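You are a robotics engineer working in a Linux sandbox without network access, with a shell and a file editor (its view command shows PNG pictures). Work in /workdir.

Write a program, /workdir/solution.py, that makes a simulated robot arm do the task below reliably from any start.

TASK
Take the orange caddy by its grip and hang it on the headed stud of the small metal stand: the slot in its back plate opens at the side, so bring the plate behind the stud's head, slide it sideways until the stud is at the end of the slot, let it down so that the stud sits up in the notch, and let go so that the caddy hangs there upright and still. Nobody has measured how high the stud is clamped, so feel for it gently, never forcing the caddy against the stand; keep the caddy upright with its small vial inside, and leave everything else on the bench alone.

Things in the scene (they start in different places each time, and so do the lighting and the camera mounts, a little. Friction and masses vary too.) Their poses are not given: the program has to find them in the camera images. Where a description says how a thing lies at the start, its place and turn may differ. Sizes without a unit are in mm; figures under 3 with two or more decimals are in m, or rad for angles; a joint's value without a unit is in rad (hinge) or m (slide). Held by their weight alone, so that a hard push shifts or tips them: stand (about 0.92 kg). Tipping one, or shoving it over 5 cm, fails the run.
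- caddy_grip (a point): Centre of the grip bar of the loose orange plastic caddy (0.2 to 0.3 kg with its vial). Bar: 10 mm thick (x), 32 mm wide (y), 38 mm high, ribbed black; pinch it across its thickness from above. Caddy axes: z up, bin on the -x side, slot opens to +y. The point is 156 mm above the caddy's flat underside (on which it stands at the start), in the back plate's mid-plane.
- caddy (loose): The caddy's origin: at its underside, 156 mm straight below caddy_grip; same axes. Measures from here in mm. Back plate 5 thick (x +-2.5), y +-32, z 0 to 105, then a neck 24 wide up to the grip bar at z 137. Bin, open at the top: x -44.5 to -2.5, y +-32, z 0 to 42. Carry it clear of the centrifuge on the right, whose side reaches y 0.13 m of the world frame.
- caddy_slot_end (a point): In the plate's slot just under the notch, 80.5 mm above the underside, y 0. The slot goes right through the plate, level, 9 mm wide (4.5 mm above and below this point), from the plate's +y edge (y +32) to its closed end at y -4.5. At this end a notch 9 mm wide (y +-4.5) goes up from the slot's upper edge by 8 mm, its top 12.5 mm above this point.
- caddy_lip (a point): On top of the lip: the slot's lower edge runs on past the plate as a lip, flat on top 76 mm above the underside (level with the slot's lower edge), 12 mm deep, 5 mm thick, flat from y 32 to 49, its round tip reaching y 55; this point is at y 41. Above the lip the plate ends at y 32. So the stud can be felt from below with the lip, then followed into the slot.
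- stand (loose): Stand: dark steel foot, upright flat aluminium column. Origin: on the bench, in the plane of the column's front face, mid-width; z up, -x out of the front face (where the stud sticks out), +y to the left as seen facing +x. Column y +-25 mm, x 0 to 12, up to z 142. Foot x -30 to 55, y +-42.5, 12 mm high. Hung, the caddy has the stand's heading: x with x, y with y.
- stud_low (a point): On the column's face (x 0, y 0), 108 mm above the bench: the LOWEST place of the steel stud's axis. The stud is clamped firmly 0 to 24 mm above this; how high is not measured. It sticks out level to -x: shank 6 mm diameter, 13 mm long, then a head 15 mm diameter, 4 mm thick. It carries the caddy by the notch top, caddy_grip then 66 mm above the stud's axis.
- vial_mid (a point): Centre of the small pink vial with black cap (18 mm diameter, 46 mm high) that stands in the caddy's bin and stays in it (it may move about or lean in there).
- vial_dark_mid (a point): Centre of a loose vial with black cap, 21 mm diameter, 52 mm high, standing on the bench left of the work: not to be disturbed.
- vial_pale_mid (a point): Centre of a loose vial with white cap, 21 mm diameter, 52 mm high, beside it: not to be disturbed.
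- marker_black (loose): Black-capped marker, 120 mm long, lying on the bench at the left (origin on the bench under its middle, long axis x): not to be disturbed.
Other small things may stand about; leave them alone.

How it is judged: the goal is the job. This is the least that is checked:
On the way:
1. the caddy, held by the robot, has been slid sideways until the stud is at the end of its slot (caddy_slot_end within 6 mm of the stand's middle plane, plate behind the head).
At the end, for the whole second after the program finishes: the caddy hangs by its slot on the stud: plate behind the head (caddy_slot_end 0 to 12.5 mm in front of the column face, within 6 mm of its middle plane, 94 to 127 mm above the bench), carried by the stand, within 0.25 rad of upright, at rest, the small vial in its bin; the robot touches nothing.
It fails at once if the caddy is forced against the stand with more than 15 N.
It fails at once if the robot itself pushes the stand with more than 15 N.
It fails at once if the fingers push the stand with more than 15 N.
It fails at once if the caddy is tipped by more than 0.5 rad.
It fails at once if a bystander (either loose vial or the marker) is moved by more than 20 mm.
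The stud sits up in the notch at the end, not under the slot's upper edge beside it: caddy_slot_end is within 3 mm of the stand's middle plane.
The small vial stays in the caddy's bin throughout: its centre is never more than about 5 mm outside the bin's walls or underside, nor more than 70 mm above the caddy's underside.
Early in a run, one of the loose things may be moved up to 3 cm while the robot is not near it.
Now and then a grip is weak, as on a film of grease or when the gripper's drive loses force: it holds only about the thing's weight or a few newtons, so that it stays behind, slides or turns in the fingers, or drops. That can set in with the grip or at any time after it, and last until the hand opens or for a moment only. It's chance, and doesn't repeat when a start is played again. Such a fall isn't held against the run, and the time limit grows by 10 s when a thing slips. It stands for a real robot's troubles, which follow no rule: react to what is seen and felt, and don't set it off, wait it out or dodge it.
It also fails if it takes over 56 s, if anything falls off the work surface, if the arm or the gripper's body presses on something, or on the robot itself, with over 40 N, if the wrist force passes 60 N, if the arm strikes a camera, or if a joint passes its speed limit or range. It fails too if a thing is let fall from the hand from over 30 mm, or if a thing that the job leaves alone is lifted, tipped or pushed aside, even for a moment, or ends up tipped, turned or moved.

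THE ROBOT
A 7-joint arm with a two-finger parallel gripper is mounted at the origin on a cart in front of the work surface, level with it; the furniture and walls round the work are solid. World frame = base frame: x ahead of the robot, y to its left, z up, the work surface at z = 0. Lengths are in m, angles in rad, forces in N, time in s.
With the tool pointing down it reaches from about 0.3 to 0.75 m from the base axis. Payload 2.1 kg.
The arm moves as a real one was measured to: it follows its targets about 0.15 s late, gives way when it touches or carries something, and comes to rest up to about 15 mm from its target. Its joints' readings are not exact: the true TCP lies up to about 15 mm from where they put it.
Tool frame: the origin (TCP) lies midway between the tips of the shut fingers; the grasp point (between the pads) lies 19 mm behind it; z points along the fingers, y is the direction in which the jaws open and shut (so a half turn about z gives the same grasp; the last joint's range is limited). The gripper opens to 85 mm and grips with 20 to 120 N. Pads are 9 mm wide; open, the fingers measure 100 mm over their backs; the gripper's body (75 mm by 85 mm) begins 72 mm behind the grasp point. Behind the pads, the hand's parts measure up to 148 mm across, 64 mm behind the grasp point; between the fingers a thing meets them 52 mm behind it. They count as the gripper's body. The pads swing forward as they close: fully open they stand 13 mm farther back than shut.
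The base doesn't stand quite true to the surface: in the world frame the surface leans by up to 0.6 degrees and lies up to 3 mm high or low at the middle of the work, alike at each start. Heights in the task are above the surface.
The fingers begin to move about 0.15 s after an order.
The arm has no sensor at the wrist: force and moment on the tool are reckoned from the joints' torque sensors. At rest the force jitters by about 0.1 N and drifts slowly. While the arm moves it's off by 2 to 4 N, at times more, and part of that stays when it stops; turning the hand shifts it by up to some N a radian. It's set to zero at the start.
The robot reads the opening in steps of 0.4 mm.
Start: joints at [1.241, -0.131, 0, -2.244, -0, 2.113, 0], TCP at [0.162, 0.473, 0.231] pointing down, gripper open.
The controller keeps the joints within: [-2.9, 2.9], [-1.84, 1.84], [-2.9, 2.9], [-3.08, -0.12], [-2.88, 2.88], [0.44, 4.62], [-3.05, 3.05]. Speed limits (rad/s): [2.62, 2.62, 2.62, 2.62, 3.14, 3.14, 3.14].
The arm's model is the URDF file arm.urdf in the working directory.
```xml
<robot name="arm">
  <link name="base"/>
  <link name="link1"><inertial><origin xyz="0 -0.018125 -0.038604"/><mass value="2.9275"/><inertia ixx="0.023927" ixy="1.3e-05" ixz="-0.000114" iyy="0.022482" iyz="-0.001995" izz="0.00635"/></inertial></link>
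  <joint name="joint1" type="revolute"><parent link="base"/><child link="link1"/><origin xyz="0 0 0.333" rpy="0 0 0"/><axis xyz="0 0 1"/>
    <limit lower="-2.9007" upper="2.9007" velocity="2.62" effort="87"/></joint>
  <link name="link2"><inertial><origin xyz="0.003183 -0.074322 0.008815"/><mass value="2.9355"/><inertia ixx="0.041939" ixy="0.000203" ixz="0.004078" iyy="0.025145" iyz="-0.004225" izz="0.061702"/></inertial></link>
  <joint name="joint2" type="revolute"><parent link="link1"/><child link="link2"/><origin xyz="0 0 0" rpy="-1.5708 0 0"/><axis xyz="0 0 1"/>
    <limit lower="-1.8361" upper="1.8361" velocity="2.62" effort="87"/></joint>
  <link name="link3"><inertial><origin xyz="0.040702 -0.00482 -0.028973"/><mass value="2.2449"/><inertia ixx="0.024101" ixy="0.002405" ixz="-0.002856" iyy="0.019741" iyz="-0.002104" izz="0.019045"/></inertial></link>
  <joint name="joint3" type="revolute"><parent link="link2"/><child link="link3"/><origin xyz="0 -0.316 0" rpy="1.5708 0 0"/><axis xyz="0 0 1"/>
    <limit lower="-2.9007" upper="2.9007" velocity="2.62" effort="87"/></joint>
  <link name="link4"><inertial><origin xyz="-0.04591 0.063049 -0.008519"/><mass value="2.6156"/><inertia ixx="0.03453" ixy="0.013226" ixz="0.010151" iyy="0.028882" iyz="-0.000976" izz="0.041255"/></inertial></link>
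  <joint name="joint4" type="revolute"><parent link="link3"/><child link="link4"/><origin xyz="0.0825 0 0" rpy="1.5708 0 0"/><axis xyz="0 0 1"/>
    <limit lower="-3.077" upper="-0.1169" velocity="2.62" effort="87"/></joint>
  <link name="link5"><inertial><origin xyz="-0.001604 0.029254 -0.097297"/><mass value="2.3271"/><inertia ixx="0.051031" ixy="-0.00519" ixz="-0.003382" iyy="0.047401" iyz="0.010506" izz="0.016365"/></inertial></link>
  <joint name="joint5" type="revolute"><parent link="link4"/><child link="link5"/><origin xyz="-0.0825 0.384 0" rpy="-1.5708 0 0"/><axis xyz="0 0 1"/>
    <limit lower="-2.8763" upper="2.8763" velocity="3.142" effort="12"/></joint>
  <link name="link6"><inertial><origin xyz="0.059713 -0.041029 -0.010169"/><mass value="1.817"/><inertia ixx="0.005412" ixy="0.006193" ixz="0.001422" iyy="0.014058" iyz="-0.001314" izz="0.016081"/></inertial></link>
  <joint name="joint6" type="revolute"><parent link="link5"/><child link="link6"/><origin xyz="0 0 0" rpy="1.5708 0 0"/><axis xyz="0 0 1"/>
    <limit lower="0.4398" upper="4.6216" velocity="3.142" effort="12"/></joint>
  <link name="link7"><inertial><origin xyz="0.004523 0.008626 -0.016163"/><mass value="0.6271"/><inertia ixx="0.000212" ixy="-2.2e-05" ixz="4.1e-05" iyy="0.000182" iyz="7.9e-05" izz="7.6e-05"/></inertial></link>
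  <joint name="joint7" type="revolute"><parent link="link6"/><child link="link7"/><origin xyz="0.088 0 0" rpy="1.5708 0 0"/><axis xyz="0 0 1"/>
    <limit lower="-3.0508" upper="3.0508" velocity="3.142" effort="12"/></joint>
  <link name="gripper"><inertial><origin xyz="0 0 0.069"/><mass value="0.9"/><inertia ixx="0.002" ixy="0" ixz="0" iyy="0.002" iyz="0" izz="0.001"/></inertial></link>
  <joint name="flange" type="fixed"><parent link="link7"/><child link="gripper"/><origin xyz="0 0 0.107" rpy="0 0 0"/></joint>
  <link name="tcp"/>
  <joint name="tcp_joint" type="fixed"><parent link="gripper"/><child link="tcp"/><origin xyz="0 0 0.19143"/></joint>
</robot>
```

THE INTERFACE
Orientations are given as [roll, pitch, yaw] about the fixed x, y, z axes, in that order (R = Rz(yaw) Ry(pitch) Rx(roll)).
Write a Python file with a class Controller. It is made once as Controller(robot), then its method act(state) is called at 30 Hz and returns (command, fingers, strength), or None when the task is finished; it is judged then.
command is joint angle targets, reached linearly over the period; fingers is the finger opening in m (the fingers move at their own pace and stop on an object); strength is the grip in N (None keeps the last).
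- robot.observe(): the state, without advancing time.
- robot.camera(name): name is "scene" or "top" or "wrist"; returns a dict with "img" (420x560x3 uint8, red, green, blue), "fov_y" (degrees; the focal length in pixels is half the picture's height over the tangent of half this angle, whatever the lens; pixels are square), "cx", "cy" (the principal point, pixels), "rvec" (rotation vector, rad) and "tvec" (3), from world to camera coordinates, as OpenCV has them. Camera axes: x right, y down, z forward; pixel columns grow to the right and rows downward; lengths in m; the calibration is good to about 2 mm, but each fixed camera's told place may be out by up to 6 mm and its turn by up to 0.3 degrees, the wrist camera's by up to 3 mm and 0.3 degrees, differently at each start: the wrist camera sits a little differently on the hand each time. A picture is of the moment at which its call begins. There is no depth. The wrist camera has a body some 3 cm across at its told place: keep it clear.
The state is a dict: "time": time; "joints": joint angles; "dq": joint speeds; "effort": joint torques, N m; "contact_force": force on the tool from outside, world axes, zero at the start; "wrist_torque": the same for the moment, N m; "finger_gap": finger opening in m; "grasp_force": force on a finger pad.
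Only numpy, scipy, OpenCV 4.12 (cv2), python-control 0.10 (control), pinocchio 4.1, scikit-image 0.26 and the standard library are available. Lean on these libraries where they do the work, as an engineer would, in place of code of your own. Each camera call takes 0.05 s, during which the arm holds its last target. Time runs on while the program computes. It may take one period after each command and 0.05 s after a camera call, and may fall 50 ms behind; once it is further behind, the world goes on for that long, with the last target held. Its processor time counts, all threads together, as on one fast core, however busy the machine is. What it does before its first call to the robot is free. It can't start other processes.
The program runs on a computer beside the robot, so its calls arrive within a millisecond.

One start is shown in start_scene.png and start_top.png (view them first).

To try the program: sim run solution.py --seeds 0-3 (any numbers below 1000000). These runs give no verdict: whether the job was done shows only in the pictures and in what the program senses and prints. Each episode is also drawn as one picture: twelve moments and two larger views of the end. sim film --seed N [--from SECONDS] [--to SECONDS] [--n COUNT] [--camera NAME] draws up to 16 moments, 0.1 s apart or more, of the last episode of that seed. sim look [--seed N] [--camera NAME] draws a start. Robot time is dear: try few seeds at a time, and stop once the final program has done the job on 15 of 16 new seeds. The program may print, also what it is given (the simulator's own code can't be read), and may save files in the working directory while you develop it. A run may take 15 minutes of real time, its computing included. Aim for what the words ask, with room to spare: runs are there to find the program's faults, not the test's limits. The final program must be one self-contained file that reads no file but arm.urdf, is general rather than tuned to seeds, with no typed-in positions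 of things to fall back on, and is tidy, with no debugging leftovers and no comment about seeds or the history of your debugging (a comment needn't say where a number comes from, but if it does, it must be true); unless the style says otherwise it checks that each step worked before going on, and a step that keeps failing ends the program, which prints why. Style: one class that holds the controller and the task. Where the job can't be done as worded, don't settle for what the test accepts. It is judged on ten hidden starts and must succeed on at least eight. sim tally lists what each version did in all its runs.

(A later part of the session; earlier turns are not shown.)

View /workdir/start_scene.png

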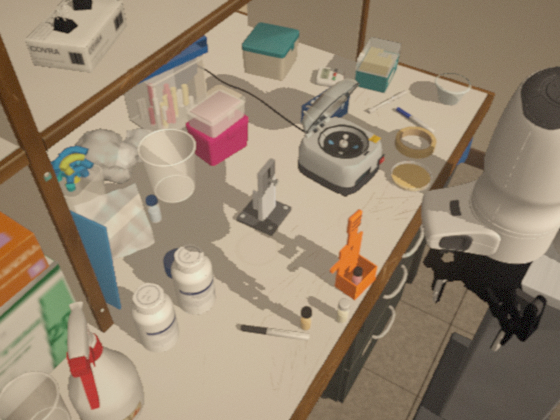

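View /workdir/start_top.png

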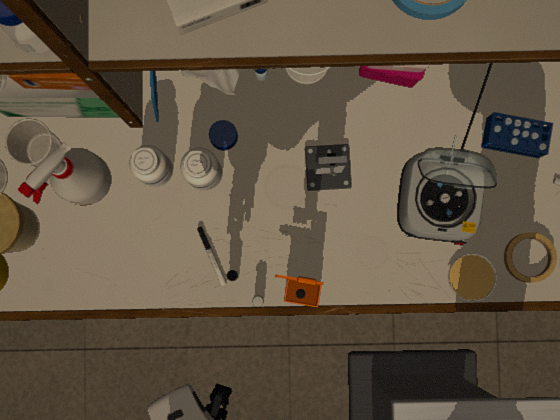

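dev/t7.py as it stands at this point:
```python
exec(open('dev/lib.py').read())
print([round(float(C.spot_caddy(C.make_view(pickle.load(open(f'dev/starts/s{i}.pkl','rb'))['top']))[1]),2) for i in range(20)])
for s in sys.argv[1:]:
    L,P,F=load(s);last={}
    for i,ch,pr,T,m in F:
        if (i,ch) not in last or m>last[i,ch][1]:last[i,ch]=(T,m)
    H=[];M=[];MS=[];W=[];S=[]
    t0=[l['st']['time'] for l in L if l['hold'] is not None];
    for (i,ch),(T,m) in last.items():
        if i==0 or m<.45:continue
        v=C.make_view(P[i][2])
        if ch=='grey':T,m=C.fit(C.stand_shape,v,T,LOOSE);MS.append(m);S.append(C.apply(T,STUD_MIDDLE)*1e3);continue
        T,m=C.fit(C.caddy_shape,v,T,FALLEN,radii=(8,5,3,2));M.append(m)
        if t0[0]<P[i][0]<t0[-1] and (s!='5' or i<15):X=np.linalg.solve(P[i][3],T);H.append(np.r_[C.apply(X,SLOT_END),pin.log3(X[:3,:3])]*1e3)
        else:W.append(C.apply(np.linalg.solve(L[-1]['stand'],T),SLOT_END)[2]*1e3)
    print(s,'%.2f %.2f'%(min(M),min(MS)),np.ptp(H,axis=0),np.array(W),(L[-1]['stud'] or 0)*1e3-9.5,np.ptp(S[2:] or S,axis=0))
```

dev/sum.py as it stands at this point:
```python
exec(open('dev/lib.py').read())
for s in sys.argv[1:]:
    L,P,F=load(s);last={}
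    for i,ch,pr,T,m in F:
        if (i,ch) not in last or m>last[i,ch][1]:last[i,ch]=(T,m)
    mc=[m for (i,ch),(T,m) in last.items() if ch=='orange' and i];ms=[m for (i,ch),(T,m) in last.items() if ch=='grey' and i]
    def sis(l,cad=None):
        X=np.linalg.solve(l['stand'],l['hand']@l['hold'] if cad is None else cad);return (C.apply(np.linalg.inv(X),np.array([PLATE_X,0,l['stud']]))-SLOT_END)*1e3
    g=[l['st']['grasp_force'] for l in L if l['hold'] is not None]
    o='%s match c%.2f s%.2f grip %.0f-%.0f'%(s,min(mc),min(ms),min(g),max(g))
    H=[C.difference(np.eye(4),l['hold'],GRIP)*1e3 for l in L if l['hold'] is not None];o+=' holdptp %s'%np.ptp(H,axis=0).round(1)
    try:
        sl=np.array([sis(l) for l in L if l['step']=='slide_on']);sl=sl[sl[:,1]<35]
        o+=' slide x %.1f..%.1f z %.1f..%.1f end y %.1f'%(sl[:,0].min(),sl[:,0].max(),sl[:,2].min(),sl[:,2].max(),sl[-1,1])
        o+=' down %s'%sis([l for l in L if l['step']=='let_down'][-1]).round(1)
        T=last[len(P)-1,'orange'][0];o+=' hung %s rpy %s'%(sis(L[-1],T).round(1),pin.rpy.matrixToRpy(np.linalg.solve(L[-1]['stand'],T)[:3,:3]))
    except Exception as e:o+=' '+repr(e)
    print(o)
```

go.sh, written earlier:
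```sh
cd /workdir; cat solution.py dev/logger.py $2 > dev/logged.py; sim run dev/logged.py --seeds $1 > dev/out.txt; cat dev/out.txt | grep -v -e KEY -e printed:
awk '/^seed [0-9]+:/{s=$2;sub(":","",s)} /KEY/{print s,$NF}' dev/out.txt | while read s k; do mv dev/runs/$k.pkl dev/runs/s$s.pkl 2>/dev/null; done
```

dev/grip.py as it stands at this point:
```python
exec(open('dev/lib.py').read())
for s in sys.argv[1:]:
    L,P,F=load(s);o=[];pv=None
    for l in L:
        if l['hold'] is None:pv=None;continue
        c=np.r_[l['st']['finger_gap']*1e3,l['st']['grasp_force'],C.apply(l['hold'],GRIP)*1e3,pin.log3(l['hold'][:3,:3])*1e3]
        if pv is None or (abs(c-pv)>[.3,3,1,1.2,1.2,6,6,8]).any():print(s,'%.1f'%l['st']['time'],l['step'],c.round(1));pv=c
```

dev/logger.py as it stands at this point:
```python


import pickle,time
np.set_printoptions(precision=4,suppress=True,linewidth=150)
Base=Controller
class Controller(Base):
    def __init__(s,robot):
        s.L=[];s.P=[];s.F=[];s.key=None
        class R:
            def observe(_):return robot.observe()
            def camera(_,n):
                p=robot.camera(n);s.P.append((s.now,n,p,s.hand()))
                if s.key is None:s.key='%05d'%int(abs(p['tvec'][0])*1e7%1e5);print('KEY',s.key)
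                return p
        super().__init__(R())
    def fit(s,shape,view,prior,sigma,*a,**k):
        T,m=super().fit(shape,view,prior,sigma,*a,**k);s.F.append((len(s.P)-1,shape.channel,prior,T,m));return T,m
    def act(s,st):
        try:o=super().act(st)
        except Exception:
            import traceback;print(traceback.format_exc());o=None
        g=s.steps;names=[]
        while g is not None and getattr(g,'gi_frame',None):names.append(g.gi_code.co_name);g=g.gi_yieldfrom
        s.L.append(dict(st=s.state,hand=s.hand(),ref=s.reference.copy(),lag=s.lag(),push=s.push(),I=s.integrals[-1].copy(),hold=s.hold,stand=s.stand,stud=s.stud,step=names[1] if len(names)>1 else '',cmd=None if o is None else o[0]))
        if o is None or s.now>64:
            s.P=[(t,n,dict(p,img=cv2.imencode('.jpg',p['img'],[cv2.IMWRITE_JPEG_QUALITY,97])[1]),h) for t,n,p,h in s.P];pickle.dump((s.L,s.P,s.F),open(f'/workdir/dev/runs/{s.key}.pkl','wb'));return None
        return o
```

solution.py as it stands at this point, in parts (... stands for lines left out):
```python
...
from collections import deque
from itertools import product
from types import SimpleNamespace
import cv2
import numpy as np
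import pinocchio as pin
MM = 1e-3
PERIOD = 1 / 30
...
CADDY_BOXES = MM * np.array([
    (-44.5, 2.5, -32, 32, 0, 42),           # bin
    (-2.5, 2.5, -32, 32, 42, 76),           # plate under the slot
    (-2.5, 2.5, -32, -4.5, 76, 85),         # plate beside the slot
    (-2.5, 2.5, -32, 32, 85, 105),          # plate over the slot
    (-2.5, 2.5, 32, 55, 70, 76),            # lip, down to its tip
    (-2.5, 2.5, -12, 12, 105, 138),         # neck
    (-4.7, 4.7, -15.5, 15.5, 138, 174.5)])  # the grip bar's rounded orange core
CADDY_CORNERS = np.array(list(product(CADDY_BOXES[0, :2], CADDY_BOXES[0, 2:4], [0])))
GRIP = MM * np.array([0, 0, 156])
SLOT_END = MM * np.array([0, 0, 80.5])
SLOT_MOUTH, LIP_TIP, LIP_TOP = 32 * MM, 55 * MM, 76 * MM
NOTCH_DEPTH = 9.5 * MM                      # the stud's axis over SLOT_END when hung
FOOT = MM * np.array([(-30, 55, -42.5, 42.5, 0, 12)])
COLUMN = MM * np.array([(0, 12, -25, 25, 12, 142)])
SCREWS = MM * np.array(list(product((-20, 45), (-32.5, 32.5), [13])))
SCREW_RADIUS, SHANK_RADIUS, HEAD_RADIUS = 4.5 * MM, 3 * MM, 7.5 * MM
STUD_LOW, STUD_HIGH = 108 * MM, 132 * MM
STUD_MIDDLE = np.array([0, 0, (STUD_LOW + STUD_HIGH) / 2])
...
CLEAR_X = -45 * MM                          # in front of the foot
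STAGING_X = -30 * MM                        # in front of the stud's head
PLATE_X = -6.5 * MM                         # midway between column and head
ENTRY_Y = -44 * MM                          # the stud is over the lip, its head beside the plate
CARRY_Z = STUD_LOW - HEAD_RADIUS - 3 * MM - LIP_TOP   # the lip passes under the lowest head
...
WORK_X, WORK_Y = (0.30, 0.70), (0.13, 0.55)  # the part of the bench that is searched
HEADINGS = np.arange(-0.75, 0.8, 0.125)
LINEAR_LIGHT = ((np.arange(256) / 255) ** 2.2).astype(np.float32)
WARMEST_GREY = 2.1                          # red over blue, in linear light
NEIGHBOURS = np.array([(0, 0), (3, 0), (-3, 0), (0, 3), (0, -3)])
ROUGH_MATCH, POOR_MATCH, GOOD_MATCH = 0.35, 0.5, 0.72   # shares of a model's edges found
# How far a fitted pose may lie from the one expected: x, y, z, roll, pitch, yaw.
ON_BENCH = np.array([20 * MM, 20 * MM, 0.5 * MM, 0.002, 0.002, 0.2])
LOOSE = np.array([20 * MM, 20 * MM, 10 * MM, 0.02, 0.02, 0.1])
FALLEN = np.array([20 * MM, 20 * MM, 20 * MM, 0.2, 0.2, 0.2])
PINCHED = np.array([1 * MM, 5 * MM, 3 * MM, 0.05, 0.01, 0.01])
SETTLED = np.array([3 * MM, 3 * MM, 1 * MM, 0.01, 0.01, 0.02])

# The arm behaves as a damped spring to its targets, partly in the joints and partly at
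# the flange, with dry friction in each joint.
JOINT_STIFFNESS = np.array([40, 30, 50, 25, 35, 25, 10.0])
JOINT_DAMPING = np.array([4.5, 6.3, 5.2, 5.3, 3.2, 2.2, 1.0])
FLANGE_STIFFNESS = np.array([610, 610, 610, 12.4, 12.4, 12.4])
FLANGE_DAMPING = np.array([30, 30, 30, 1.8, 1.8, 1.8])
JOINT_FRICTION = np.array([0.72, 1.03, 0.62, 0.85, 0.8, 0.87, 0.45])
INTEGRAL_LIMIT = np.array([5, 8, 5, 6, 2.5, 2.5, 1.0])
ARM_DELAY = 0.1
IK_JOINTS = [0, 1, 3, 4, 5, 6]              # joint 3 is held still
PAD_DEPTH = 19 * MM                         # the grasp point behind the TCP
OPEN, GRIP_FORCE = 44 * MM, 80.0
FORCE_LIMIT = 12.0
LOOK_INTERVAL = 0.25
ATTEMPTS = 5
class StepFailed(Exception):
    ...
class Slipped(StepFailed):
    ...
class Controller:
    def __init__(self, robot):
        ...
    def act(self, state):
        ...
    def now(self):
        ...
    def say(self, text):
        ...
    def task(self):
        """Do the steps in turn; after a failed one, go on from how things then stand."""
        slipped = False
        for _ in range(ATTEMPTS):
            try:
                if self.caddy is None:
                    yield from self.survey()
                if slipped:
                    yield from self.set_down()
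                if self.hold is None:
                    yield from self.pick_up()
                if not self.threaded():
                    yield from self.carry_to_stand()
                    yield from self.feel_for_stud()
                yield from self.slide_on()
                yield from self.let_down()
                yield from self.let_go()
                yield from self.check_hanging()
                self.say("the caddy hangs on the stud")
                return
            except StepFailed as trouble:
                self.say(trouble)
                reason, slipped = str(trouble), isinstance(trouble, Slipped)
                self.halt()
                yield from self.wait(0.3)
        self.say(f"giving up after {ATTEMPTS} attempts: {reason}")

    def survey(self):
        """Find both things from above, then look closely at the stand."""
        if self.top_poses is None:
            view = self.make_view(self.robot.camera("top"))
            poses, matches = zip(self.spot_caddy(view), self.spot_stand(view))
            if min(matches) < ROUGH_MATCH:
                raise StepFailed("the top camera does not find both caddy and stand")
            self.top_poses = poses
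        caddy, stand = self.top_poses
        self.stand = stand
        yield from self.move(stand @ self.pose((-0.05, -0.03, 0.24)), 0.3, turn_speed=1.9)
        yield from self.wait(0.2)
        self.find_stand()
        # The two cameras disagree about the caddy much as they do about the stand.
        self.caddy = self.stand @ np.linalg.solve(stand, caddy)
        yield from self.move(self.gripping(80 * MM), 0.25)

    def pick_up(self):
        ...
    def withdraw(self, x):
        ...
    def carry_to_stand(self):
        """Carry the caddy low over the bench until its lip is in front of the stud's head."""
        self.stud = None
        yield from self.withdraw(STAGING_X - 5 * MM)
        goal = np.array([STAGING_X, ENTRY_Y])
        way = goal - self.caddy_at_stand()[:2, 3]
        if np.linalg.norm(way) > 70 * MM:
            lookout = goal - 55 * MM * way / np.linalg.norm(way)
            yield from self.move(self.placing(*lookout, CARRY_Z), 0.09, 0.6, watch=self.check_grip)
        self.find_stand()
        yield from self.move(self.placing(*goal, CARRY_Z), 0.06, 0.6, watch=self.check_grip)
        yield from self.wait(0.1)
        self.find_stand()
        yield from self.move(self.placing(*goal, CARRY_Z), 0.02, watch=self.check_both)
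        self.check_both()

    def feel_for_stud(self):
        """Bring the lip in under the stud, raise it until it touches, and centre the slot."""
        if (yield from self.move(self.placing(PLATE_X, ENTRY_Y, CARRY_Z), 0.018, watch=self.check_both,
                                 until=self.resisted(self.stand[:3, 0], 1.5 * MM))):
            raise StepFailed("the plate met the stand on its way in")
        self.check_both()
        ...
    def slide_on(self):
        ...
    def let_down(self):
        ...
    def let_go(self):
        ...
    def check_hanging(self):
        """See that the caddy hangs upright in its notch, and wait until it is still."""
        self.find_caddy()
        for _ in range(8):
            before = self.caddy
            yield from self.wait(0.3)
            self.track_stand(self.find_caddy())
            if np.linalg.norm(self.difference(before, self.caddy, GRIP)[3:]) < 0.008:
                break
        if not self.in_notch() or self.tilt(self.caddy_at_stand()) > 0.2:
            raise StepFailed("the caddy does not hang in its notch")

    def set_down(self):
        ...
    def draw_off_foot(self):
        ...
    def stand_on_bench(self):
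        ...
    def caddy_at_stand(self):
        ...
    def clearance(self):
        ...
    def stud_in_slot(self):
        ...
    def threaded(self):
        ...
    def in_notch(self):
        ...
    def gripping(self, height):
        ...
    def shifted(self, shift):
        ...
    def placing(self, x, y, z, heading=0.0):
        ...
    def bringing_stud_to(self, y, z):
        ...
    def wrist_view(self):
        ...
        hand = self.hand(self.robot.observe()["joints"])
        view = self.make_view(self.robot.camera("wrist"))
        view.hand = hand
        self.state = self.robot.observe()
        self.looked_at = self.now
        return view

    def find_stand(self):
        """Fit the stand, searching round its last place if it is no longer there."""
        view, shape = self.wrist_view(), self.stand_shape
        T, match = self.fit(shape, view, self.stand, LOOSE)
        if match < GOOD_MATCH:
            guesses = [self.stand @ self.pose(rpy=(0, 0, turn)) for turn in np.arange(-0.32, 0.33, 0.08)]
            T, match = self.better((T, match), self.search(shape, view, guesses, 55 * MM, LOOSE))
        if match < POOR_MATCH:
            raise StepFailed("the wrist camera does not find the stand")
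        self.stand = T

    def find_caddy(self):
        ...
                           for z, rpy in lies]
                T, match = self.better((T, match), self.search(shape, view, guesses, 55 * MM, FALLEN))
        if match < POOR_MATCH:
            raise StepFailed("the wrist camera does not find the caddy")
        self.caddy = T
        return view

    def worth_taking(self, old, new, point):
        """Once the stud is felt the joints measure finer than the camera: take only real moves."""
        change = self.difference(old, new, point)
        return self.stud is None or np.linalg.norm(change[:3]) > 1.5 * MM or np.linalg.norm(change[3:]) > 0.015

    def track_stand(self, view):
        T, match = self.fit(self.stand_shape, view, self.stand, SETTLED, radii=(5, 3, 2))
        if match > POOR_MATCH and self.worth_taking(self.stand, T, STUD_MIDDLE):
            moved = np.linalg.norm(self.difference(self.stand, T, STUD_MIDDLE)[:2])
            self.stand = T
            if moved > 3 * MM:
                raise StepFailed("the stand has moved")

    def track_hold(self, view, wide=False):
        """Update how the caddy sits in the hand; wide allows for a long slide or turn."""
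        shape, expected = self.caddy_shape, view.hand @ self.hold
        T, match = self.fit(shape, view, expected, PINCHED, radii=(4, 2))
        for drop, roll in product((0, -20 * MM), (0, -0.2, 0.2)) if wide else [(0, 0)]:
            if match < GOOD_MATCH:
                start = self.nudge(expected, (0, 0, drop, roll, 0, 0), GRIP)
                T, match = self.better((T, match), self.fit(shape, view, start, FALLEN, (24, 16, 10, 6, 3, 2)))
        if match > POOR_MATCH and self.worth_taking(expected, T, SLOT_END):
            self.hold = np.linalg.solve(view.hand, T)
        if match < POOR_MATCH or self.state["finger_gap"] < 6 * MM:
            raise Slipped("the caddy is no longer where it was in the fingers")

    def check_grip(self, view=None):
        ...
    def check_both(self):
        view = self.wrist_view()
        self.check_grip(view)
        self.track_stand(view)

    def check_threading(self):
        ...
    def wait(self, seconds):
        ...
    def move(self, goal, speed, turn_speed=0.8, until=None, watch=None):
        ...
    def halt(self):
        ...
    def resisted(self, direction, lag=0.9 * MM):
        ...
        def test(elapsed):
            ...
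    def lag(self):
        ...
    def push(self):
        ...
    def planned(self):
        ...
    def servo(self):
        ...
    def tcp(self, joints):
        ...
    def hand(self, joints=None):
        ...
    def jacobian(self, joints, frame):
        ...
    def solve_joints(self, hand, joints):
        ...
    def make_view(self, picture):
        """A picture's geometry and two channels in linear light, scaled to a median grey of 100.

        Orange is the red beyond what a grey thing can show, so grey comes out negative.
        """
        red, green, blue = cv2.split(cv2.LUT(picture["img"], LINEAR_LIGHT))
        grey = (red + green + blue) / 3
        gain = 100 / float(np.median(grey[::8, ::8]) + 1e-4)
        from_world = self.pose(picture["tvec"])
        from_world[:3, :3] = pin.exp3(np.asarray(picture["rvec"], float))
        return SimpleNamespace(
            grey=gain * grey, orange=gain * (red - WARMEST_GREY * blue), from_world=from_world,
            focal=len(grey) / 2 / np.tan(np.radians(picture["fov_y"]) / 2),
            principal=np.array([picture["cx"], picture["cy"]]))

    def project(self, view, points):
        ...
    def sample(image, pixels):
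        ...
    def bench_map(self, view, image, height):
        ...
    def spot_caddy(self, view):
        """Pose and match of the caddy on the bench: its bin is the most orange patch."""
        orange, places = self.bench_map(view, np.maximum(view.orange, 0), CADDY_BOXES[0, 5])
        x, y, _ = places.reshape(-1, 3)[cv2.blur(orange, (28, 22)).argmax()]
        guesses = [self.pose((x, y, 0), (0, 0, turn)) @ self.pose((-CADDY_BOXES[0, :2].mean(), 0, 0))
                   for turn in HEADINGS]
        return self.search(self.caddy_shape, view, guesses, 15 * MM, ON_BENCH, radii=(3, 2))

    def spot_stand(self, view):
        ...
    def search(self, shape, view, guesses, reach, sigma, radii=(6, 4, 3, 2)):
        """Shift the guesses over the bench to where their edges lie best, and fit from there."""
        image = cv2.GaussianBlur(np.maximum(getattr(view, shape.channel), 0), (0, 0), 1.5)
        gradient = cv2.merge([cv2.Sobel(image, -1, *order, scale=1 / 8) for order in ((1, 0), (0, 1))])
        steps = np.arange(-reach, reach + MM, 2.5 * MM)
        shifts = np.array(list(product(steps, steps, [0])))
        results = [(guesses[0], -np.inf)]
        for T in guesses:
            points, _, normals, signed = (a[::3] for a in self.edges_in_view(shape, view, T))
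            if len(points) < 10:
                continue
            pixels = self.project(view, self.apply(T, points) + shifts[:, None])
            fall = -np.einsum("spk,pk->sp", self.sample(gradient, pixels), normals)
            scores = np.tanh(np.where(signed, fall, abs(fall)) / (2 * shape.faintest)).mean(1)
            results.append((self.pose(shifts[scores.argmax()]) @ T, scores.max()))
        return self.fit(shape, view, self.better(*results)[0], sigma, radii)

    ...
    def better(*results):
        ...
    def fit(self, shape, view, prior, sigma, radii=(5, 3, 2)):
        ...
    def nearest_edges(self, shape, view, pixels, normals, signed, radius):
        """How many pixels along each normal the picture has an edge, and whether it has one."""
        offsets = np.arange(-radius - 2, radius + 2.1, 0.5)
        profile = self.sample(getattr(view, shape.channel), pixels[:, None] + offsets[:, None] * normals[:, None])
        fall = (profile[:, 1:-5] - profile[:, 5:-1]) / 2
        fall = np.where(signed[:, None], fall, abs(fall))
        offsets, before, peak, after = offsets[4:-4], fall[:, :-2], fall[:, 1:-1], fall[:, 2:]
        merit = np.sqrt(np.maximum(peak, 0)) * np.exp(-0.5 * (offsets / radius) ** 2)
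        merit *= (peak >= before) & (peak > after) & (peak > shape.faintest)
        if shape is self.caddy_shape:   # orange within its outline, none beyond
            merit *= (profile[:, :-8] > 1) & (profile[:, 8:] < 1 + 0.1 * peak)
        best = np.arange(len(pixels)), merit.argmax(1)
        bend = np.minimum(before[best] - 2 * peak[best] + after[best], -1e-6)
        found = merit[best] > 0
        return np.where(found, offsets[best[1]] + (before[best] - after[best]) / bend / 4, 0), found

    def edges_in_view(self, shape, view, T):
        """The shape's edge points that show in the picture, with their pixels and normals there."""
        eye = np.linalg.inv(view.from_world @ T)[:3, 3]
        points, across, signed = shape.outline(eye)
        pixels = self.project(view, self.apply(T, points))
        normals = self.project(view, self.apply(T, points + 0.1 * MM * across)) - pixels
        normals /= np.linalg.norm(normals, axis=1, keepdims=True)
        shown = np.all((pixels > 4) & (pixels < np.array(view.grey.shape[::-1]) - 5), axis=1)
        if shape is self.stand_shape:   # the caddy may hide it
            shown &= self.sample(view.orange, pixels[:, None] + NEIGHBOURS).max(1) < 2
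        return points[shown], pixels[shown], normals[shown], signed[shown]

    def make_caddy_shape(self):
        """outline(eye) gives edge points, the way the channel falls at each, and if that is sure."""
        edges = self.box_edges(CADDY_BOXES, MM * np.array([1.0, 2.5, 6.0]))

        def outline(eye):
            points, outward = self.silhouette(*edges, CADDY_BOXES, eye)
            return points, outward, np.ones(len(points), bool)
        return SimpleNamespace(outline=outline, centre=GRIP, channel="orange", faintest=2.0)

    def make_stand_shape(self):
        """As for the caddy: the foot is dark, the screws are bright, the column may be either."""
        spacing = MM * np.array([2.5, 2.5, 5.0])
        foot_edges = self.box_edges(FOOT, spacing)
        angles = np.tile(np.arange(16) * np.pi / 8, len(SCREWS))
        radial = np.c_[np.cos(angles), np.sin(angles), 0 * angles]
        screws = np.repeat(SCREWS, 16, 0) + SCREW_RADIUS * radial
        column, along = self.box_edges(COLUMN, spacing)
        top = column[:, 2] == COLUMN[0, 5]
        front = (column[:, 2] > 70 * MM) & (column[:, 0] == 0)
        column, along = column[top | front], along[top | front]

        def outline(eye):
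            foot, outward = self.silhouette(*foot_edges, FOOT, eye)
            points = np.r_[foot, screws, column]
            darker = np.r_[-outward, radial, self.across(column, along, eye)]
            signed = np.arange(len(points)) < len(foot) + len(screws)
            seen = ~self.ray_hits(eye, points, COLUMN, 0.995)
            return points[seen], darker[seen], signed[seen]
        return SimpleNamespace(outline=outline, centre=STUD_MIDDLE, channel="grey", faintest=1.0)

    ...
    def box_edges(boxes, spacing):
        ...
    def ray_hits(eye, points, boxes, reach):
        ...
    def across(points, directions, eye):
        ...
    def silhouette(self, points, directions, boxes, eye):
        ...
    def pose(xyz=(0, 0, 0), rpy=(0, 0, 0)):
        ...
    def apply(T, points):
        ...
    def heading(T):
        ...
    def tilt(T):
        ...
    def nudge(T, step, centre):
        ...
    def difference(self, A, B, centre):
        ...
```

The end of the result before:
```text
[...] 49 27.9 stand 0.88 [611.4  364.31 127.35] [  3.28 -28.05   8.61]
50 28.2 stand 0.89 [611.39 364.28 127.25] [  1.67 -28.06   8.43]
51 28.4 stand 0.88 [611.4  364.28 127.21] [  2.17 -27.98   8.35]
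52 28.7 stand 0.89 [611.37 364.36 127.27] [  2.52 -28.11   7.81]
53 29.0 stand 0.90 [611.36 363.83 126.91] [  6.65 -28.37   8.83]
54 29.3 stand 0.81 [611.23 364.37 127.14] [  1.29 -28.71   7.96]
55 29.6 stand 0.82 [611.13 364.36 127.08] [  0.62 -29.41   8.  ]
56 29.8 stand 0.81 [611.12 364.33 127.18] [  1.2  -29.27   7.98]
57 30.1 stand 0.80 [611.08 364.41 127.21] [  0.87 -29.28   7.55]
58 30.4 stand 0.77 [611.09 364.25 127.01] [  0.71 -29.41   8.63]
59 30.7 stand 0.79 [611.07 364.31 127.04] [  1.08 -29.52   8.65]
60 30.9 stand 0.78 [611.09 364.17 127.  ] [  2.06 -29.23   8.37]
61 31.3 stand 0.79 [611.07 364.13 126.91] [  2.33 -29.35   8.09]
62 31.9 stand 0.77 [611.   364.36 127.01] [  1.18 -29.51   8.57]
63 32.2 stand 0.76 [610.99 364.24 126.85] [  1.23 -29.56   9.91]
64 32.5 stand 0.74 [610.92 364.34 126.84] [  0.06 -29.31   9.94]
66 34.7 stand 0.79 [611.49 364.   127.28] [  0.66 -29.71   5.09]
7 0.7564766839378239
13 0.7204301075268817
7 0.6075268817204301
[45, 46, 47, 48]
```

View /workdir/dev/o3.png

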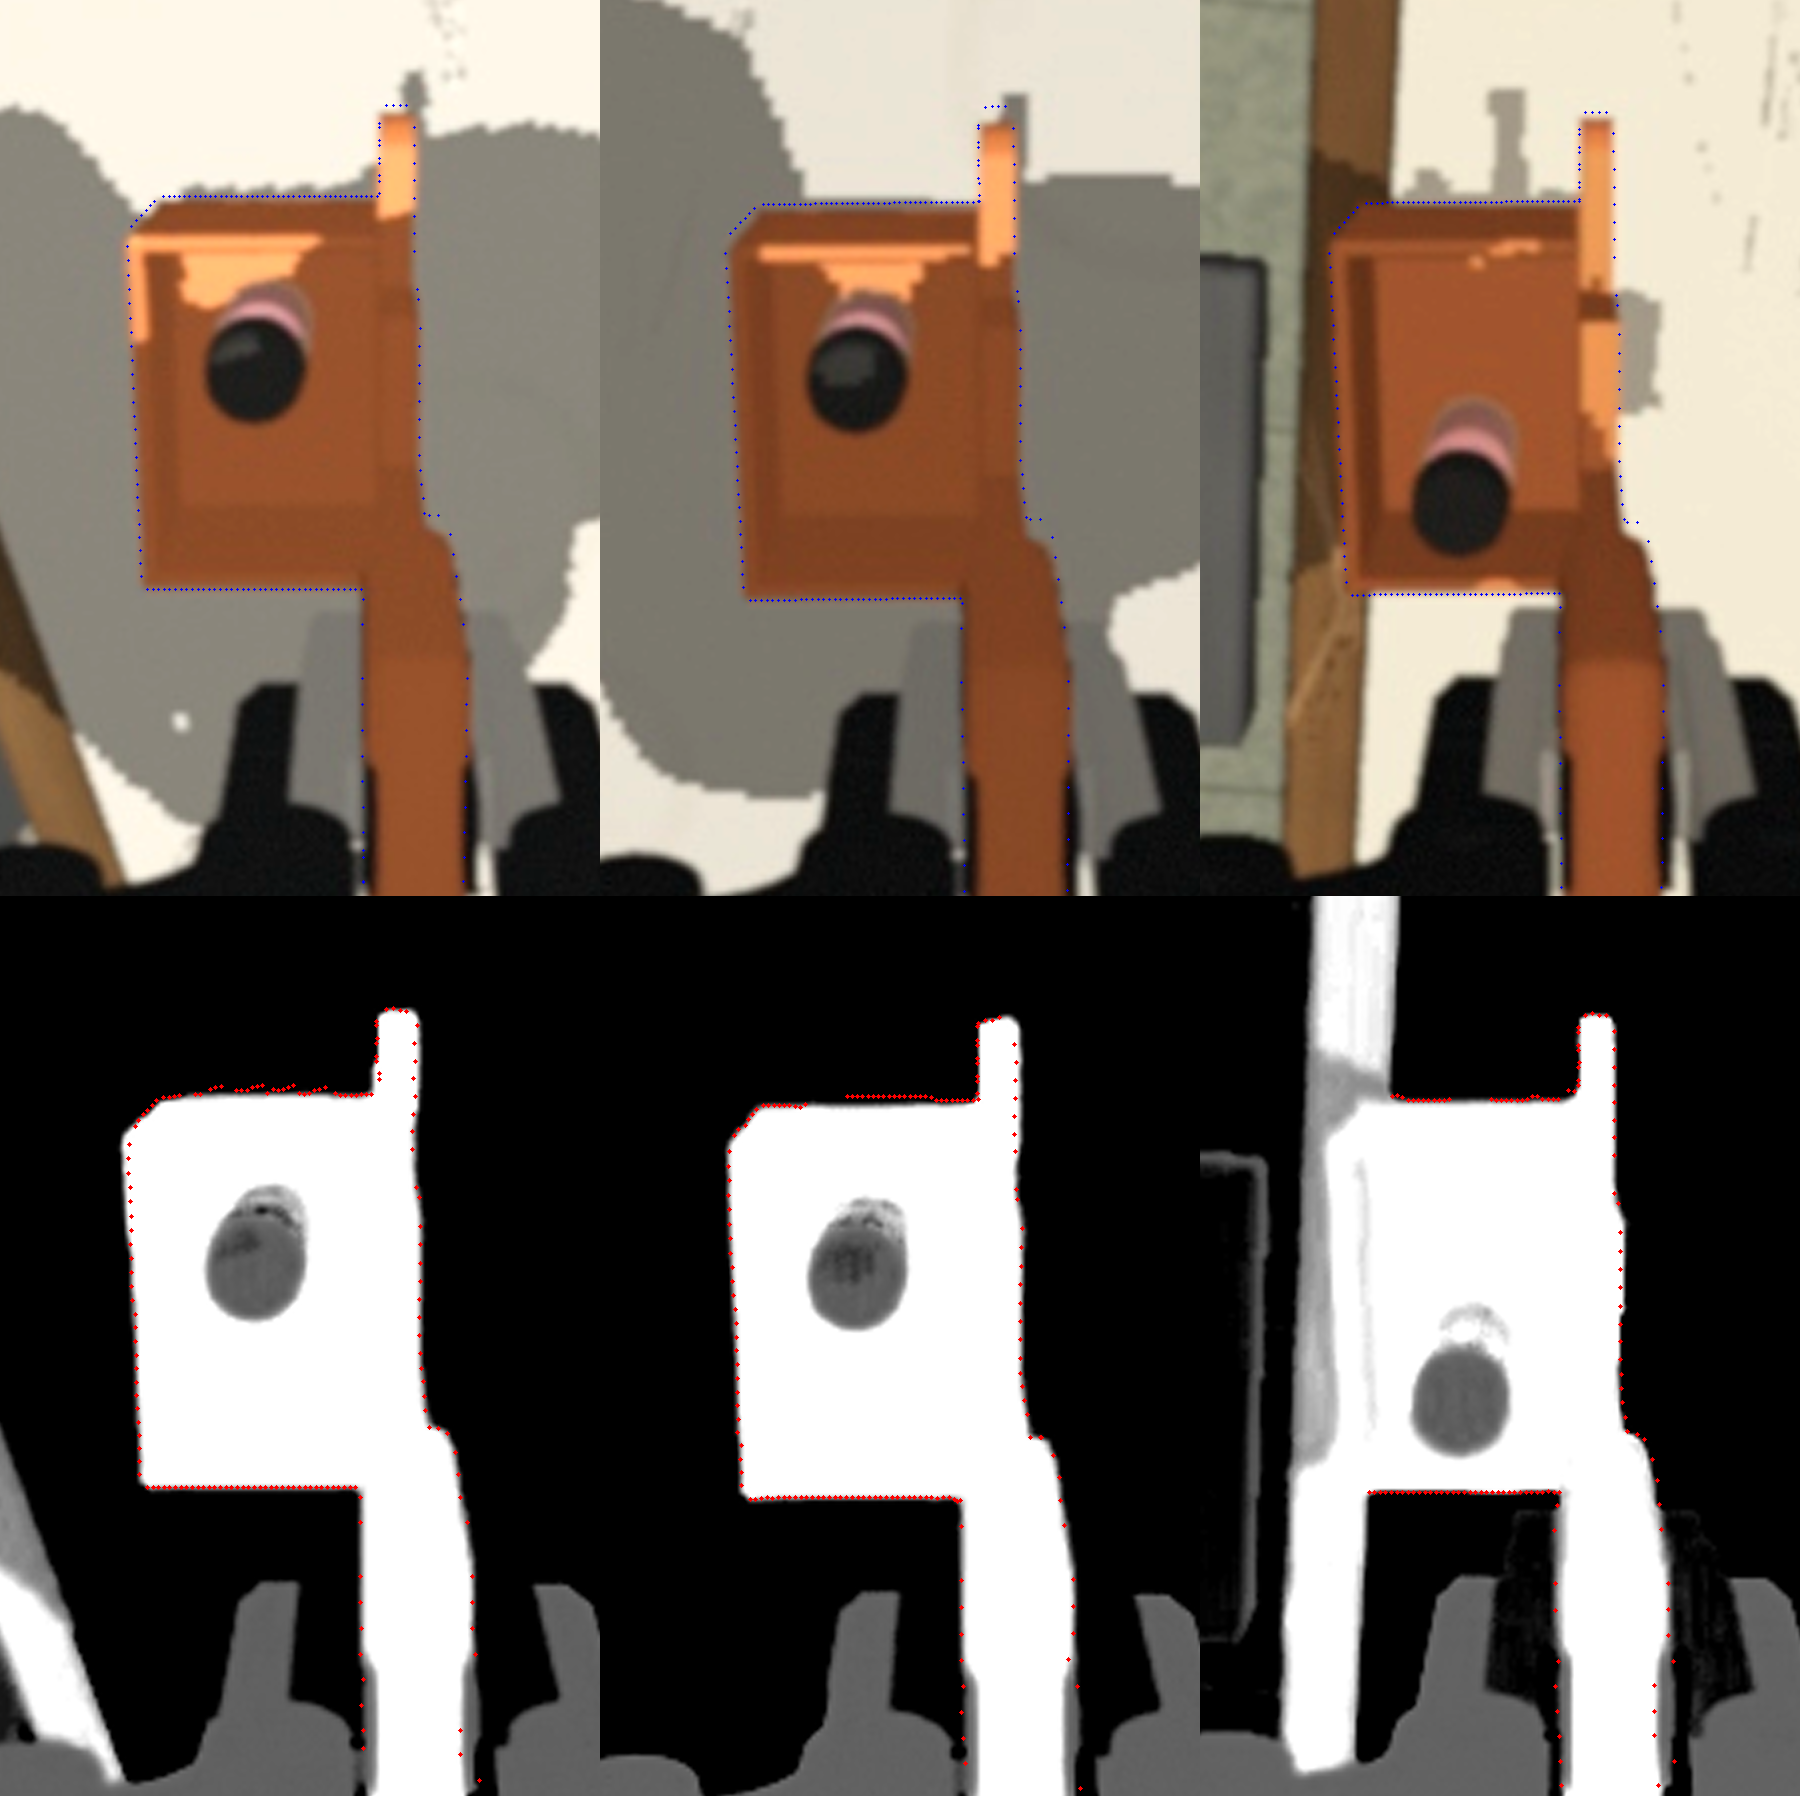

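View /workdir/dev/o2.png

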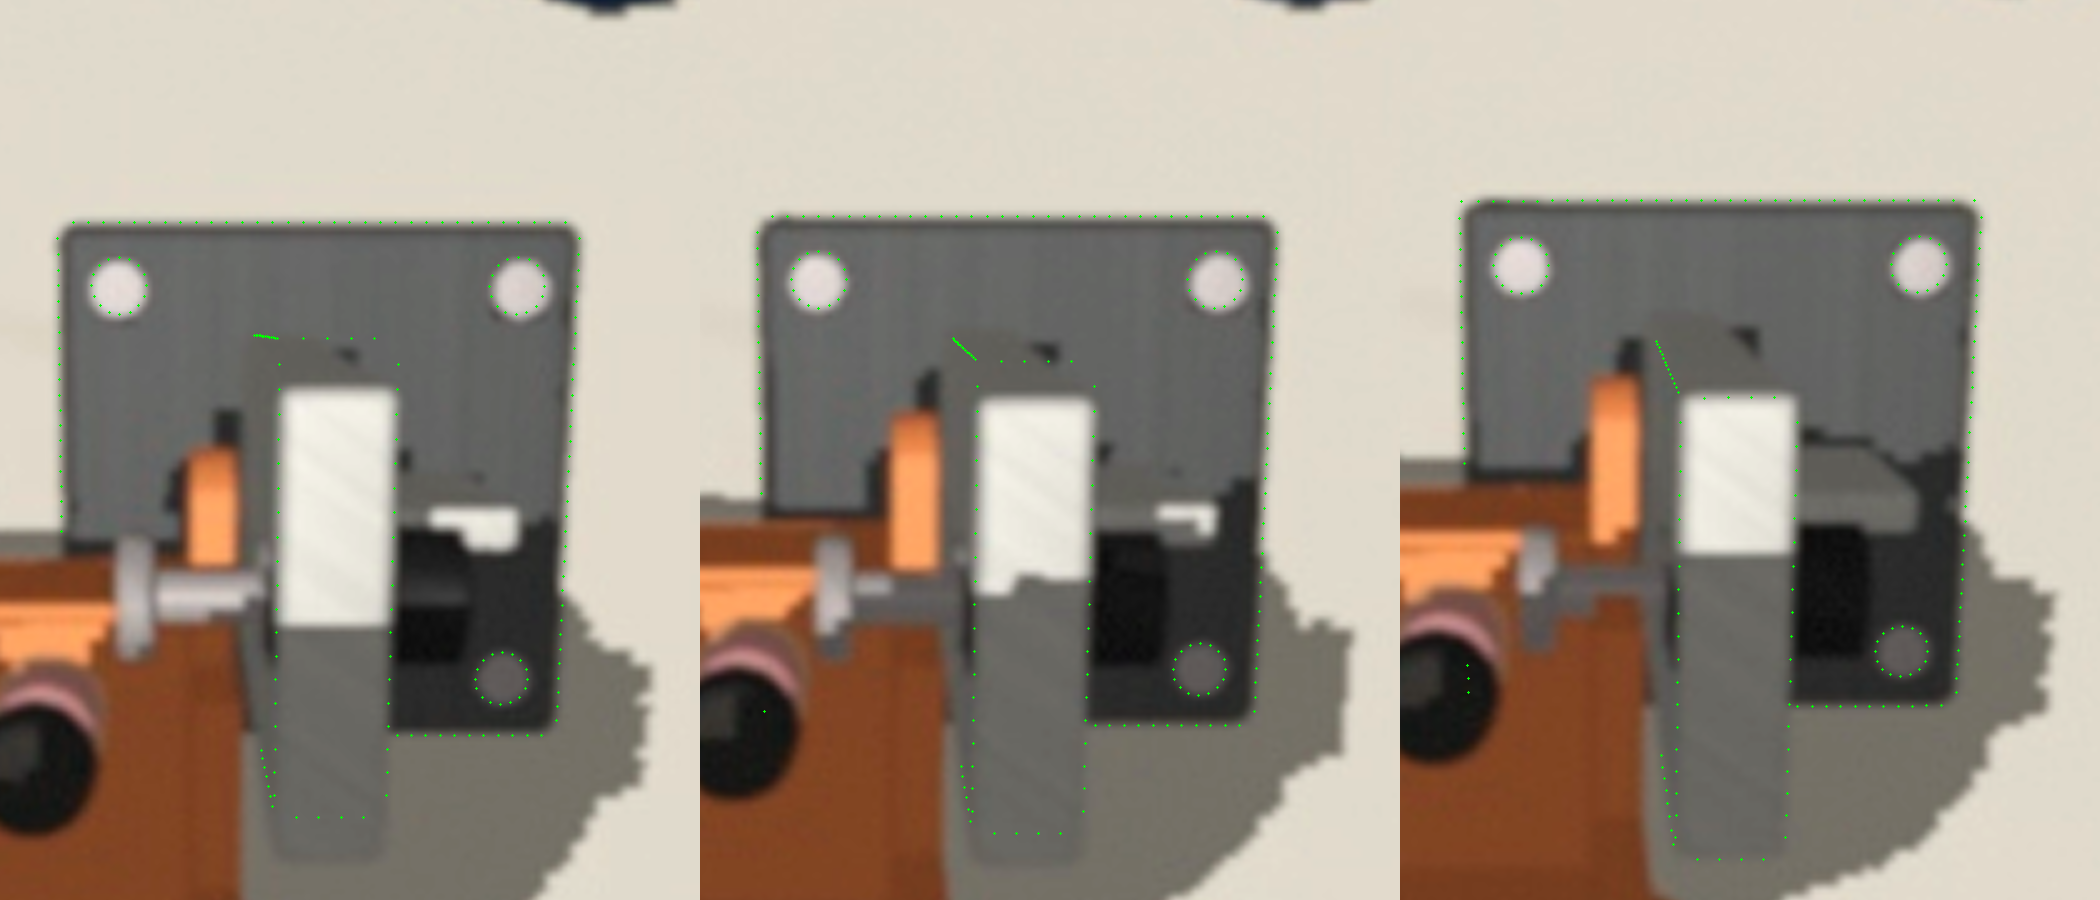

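```bash
cd /workdir; sed -i "s/cv2.imencode('.jpg',p\['img'\],\[cv2.IMWRITE_JPEG_QUALITY,97\])/cv2.imencode('.png',p['img'])/" dev/logger.py; python - <<'E'
s=open('solution.py').read()
def R(a,b):
    global s
    assert s.count(a)==1,a
    s=s.replace(a,b)
R('''two channels in linear light, scaled to a median grey of 100.

        Orange is the red beyond what a grey thing can show, so grey comes out negative.
''','''its channels in linear light, scaled to a median grey of 100.

        orange is near zero on grey things, lit or not; surely_orange is never positive on them.
''')
R('''        from_world = self.pose(picture["tvec"])''','''        tint = float(np.median((red[::8, ::8] + 1e-4) / (blue[::8, ::8] + 1e-4)))
        from_world = self.pose(picture["tvec"])''')
R("grey=gain * grey, orange=gain * (red - WARMEST_GREY * blue), from_world=from_world,","grey=gain * grey, orange=gain * (red - tint * blue),\n            surely_orange=gain * (red - WARMEST_GREY * blue), from_world=from_world,")
R("np.maximum(getattr(view, shape.channel), 0)","getattr(view, shape.channel)")
R("np.maximum(view.orange, 0), CADDY","view.orange, CADDY")
R("self.sample(view.orange, pixels[:, None] + NEI","self.sample(view.surely_orange, pixels[:, None] + NEI")
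R('''        profile = self.sample(getattr(view, shape.channel), pixels[:, None] + offsets[:, None] * normals[:, None])
''','''        rays = pixels[:, None] + offsets[:, None] * normals[:, None]
        profile = self.sample(getattr(view, shape.channel), rays)
''')
R('''            merit *= (profile[:, :-8] > 1) & (profile[:, 8:] < 1 + 0.1 * peak)
''','''            orange = self.sample(view.surely_orange, rays)
            merit *= (orange[:, :-8] > 1) & (orange[:, 8:] < 1 + 0.1 * peak)
''')
R('channel="orange", faintest=2.0','channel="orange", faintest=1.5')
R('''        spacing = MM * np.array([2.5, 2.5, 5.0])
        foot_edges = self.box_edges(FOOT, spacing)''','''        foot_edges = self.box_edges(FOOT, MM * np.array([2.5, 2.5, 12.0]))''')
R("self.box_edges(COLUMN, spacing)","self.box_edges(COLUMN, MM * np.array([0.75, 2.5, 10.0]))")
R('''    def find_stand(self):''','''    def find_stand(self, sigma):''')
R("self.fit(shape, view, self.stand, LOOSE)","self.fit(shape, view, self.stand, sigma, radii=(8, 5, 3, 2))")
R("guesses, 55 * MM, LOOSE))","guesses, 55 * MM, sigma))")
R('''        self.find_stand()
        # The two''','''        self.find_stand(LOOSE)
        # The two''')
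s=s.replace("self.find_stand()","self.find_stand(LEVEL)")
R("FALLEN = ","LEVEL = np.array([20 * MM, 20 * MM, 3 * MM, 0.005, 0.005, 0.1])\nFALLEN = ")
R("SETTLED = np.array([3 * MM, 3 * MM, 1 * MM, 0.01, 0.01, 0.02])\n","")
a=s.index("    def worth_taking");b=s.index("    def track_hold")
s=s[:a]+'''    def check_stand(self, view):
        T, match = self.fit(self.stand_shape, view, self.stand, LEVEL)
        if match > POOR_MATCH and np.linalg.norm(self.difference(self.stand, T, STUD_MIDDLE)[:2]) > 2.5 * MM:
            self.stand = T
            raise StepFailed("the stand has moved")

'''+s[b:]
s=s.replace("self.track_stand(","self.check_stand(")
R('''        if match > POOR_MATCH and self.worth_taking(expected, T, SLOT_END):
''','''        # Once the stud is felt the joints measure finer than the camera: take only real moves.
        change = self.difference(expected, T, SLOT_END)
        moved = np.linalg.norm(change[:3]) > 1.8 * MM or np.linalg.norm(change[3:]) > 0.015
        if match > POOR_MATCH and (moved or self.stud is None):
''')
open('solution.py','w').write(s)
E
cat > dev/t9.py <<'E'
exec(open('dev/lib.py').read())
for s in sys.argv[1:]:
    L,P,F=load(s);last={}
    for i,ch,pr,T,m in F:
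        if ch=='grey' and i and ((i not in last) or m>last[i][1]):last[i]=(T,m)
    ii=sorted(last);S=last[ii[0]][0];out=[];S,m=C.fit(C.stand_shape,C.make_view(P[ii[0]][2]),S,LOOSE,radii=(8,5,3,2));S0=S
    t=[l['st']['time'] for l in L if l['step']=='feel_for_stud'][0];D=[];M=[]
    for i in ii[1:]:
        if P[i][0]<t:S,m=C.fit(C.stand_shape,C.make_view(P[i][2]),S,LEVEL,radii=(8,5,3,2))
        else:T,m=C.fit(C.stand_shape,C.make_view(P[i][2]),S,LEVEL);D.append(C.difference(S,T,STUD_MIDDLE)*1e3)
        M.append(m)
    print(s,'%.2f'%min(M),C.difference(S0,S,STUD_MIDDLE)*1e3,np.min(D,0),np.max(D,0))
E
python dev/t9.py 1 2 3 4 5 7 9 10 11 15 17 18;python dev/t7.py 1 2 7 9 10 15 18; bash dev/go.sh 3,17,16 | grep -v drawn; python dev/sum.py 3 17 16; python dev/grip.py 3 17 16
```

```text
1 0.80 [-0.52  1.26 -1.16 -3.58 -3.17  0.49] [-0.44 -0.42 -0.16 -2.48 -3.21 -2.  ] [-0.    0.34  1.24 -0.   -0.41  0.67]
2 0.81 [-1.2   1.15 -0.22 -2.06  0.75  1.53] [-0.7  -0.82 -1.27 -1.37 -3.89  0.47] [ 0.31  0.17  0.44  0.54 -0.35  4.67]
3 0.77 [-1.2   1.22  0.97 -1.19 -0.32  2.44] [-0.68 -0.83 -0.77 -1.39 -5.39 -3.79] [-0.01  0.14  0.3   1.89 -0.84  0.86]
4 0.22 [  2.06  -0.94   1.53 -18.47 -11.7   -1.48] [  0.36  -0.96  -2.1  -18.05  -7.83  -5.89] [ 2.82  1.98  3.    6.28  5.65 12.02]
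5 0.06 [   2.71   -2.73   -1.61   -0.33    1.54 -143.1 ] [ -4.62  -3.69  -3.94  -8.36  -5.41 -90.97] [ 2.94  1.89  5.71  1.49  3.67 78.92]
7 0.13 [ 4.14  2.68  4.35 -2.77 18.84  4.68] [ -2.01  -2.76  -5.4   -3.87  -5.69 -32.15] [ 1.33  2.54  4.44 10.31 11.17 44.79]
9 0.83 [-0.95  0.94  0.24 -0.33 -0.95  1.59] [-0.75 -0.35 -1.25 -1.6  -5.98 -1.1 ] [-0.02  0.18  0.69  0.92 -0.45  2.14]
10 0.11 [ -2.42  -2.12   1.73 -15.15 -11.04  13.39] [ -0.36  -2.02  -4.16 -10.09 -10.42 -17.37] [ 1.07  1.98  2.87  0.65  7.7  62.25]
11 0.09 [  -0.11   -0.09   -4.62    6.78  -11.87 -191.5 ] [ -2.12  -2.61  -4.94  -5.64  -4.27 -61.9 ] [ 2.62  1.65  5.84  2.77  4.68 77.48]
15 0.11 [  1.06   2.32   1.61 -11.68   9.13  -4.84] [ -2.65  -2.12  -2.33  -8.9   -6.62 -67.24] [ 0.06  4.45  6.67  3.09  6.28 22.71]
17 0.36 [ 1.07 -2.62  1.61  1.22  0.35  9.73] [ -0.83  -1.77  -3.39  -7.14  -6.42 -16.22] [ 0.63  2.32  3.79  5.81 -1.42  3.52]
18 0.83 [-1.14  0.78  0.23  1.28  1.15  2.11] [-0.5  -0.78 -0.85 -1.91 -4.51 -1.67] [ 0.33  0.13  0.72  0.65 -0.27  2.53]
[0.96, 0.9, 0.86, 0.82, 0.77, 0.94, 0.95, 0.66, 0.64, 0.81, 0.73, 0.85, 0.92, 0.89, 0.9, 0.73, 0.79, 0.9, 0.8, 0.88]
1 0.85 0.80 [0.1  0.38 0.66 2.13 1.44 3.2 ] [ 83.38  83.24  83.57  83.11 108.85 108.66 108.48 108.48 108.5 ] 105.39261366516529 [0.53 0.64 1.84]
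2 0.80 0.81 [0.1  0.15 0.32 1.65 1.03 3.5 ] [ 84.26  83.51  83.95  83.41 110.77 109.7  110.19 110.02 110.19] 109.9216421596074 [0.94 1.19 1.53]
7 0.81 0.84 [0.1  0.27 0.47 2.96 1.53 2.81] [ 82.38  82.29  82.14 105.2  105.01 105.02] 105.73130545698162 [0.68 1.37 2.31]
9 0.83 0.81 [0.12 0.65 1.27 4.1  2.13 2.54] [81.62 83.44 82.   98.73 97.75 97.86] 99.2107349270789 [0.69 0.76 2.87]
10 0.79 0.76 [0.09 0.39 0.78 1.98 1.06 3.37] [ 83.5   83.38  83.03 114.55 113.05 113.39] 114.76675085254827 [1.37 5.55 1.73]
15 0.80 0.79 [0.12 0.76 1.27 4.52 1.38 4.92] [ 86.49  81.98  82.07 113.1  110.97 111.28] 113.26319795038188 [0.72 1.68 2.85]
18 0.84 0.83 [0.11 0.23 0.26 1.91 0.95 1.68] [ 82.38  82.29  81.86 121.   121.14 121.07] 121.5627667048773 [0.86 0.99 1.94]
seed 3: ran (28.02 s, 0.59 s of it while the program computed)
  peaks (forces smoothed over 0.04 s; joint_speed as a share of its limit): {'wrist_N': 5.41, 'joint_speed': 0.48}
    17.1 s: felt the stud 120 mm above the bench
    26.4 s: the caddy hangs on the stud
seed 17: ran (27.02 s, 0.54 s of it while the program computed)
  peaks (forces smoothed over 0.04 s; joint_speed as a share of its limit): {'wrist_N': 5.58, 'joint_speed': 0.48}
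    15.9 s: felt the stud 110 mm above the bench
    25.4 s: the caddy hangs on the stud
seed 16: ran (27.17 s, 0.62 s of it while the program computed)
  peaks (forces smoothed over 0.04 s; joint_speed as a share of its limit): {'wrist_N': 5.09, 'joint_speed': 0.48}
    16.0 s: felt the stud 113 mm above the bench
    25.5 s: the caddy hangs on the stud
3 run
3 match c0.79 s0.79 grip 78-79 holdptp [0.1 1.4 2.1 5.  3.2 5. ] slide x -0.4..0.5 z -1.6..0.4 end y -1.5 down [-0.1 -0.7  8. ] hung [-0.6  0.5  9.6] rpy [-0.   -0.04 -0.  ]
17 match c0.71 s0.83 grip 78-79 holdptp [0.1 0.6 0.8 2.8 2.1 6.3] slide x -0.5..0.4 z -0.2..0.1 end y -1.3 down [ 0.1 -0.3 10. ] hung [-0.5  0.2 10.7] rpy [ 0.01 -0.04 -0.01]
16 match c0.82 s0.83 grip 78-79 holdptp [0.2 0.7 0.6 5.7 1.2 5.6] slide x -0.5..0.4 z -0.2..0.2 end y -1.3 down [ 0.1 -0.2  9.8] hung [-0.5  0.5 10.7] rpy [-0.01 -0.04 -0.01]
3 7.3 carry_to_stand [ 7.9 78.6  1.3 -0.  -0.7  0.6  2.5 -2.1]
3 9.4 carry_to_stand [ 7.9 78.2  1.3  1.1  0.6 -3.   0.3  0.5]
3 17.1 feel_for_stud [ 7.9 78.   1.4 -0.3 -1.5 -0.9  3.4 -3. ]
3 20.0 slide_on [ 7.9 78.3  1.3  0.8  0.1 -2.3  0.9  0.4]
17 7.2 carry_to_stand [ 7.9 78.5  1.   0.   0.   1.3 -2.3 -0.7]
16 7.5 carry_to_stand [ 7.9 78.5  0.9  0.2 -0.5  4.  -0.3  0.4]
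```

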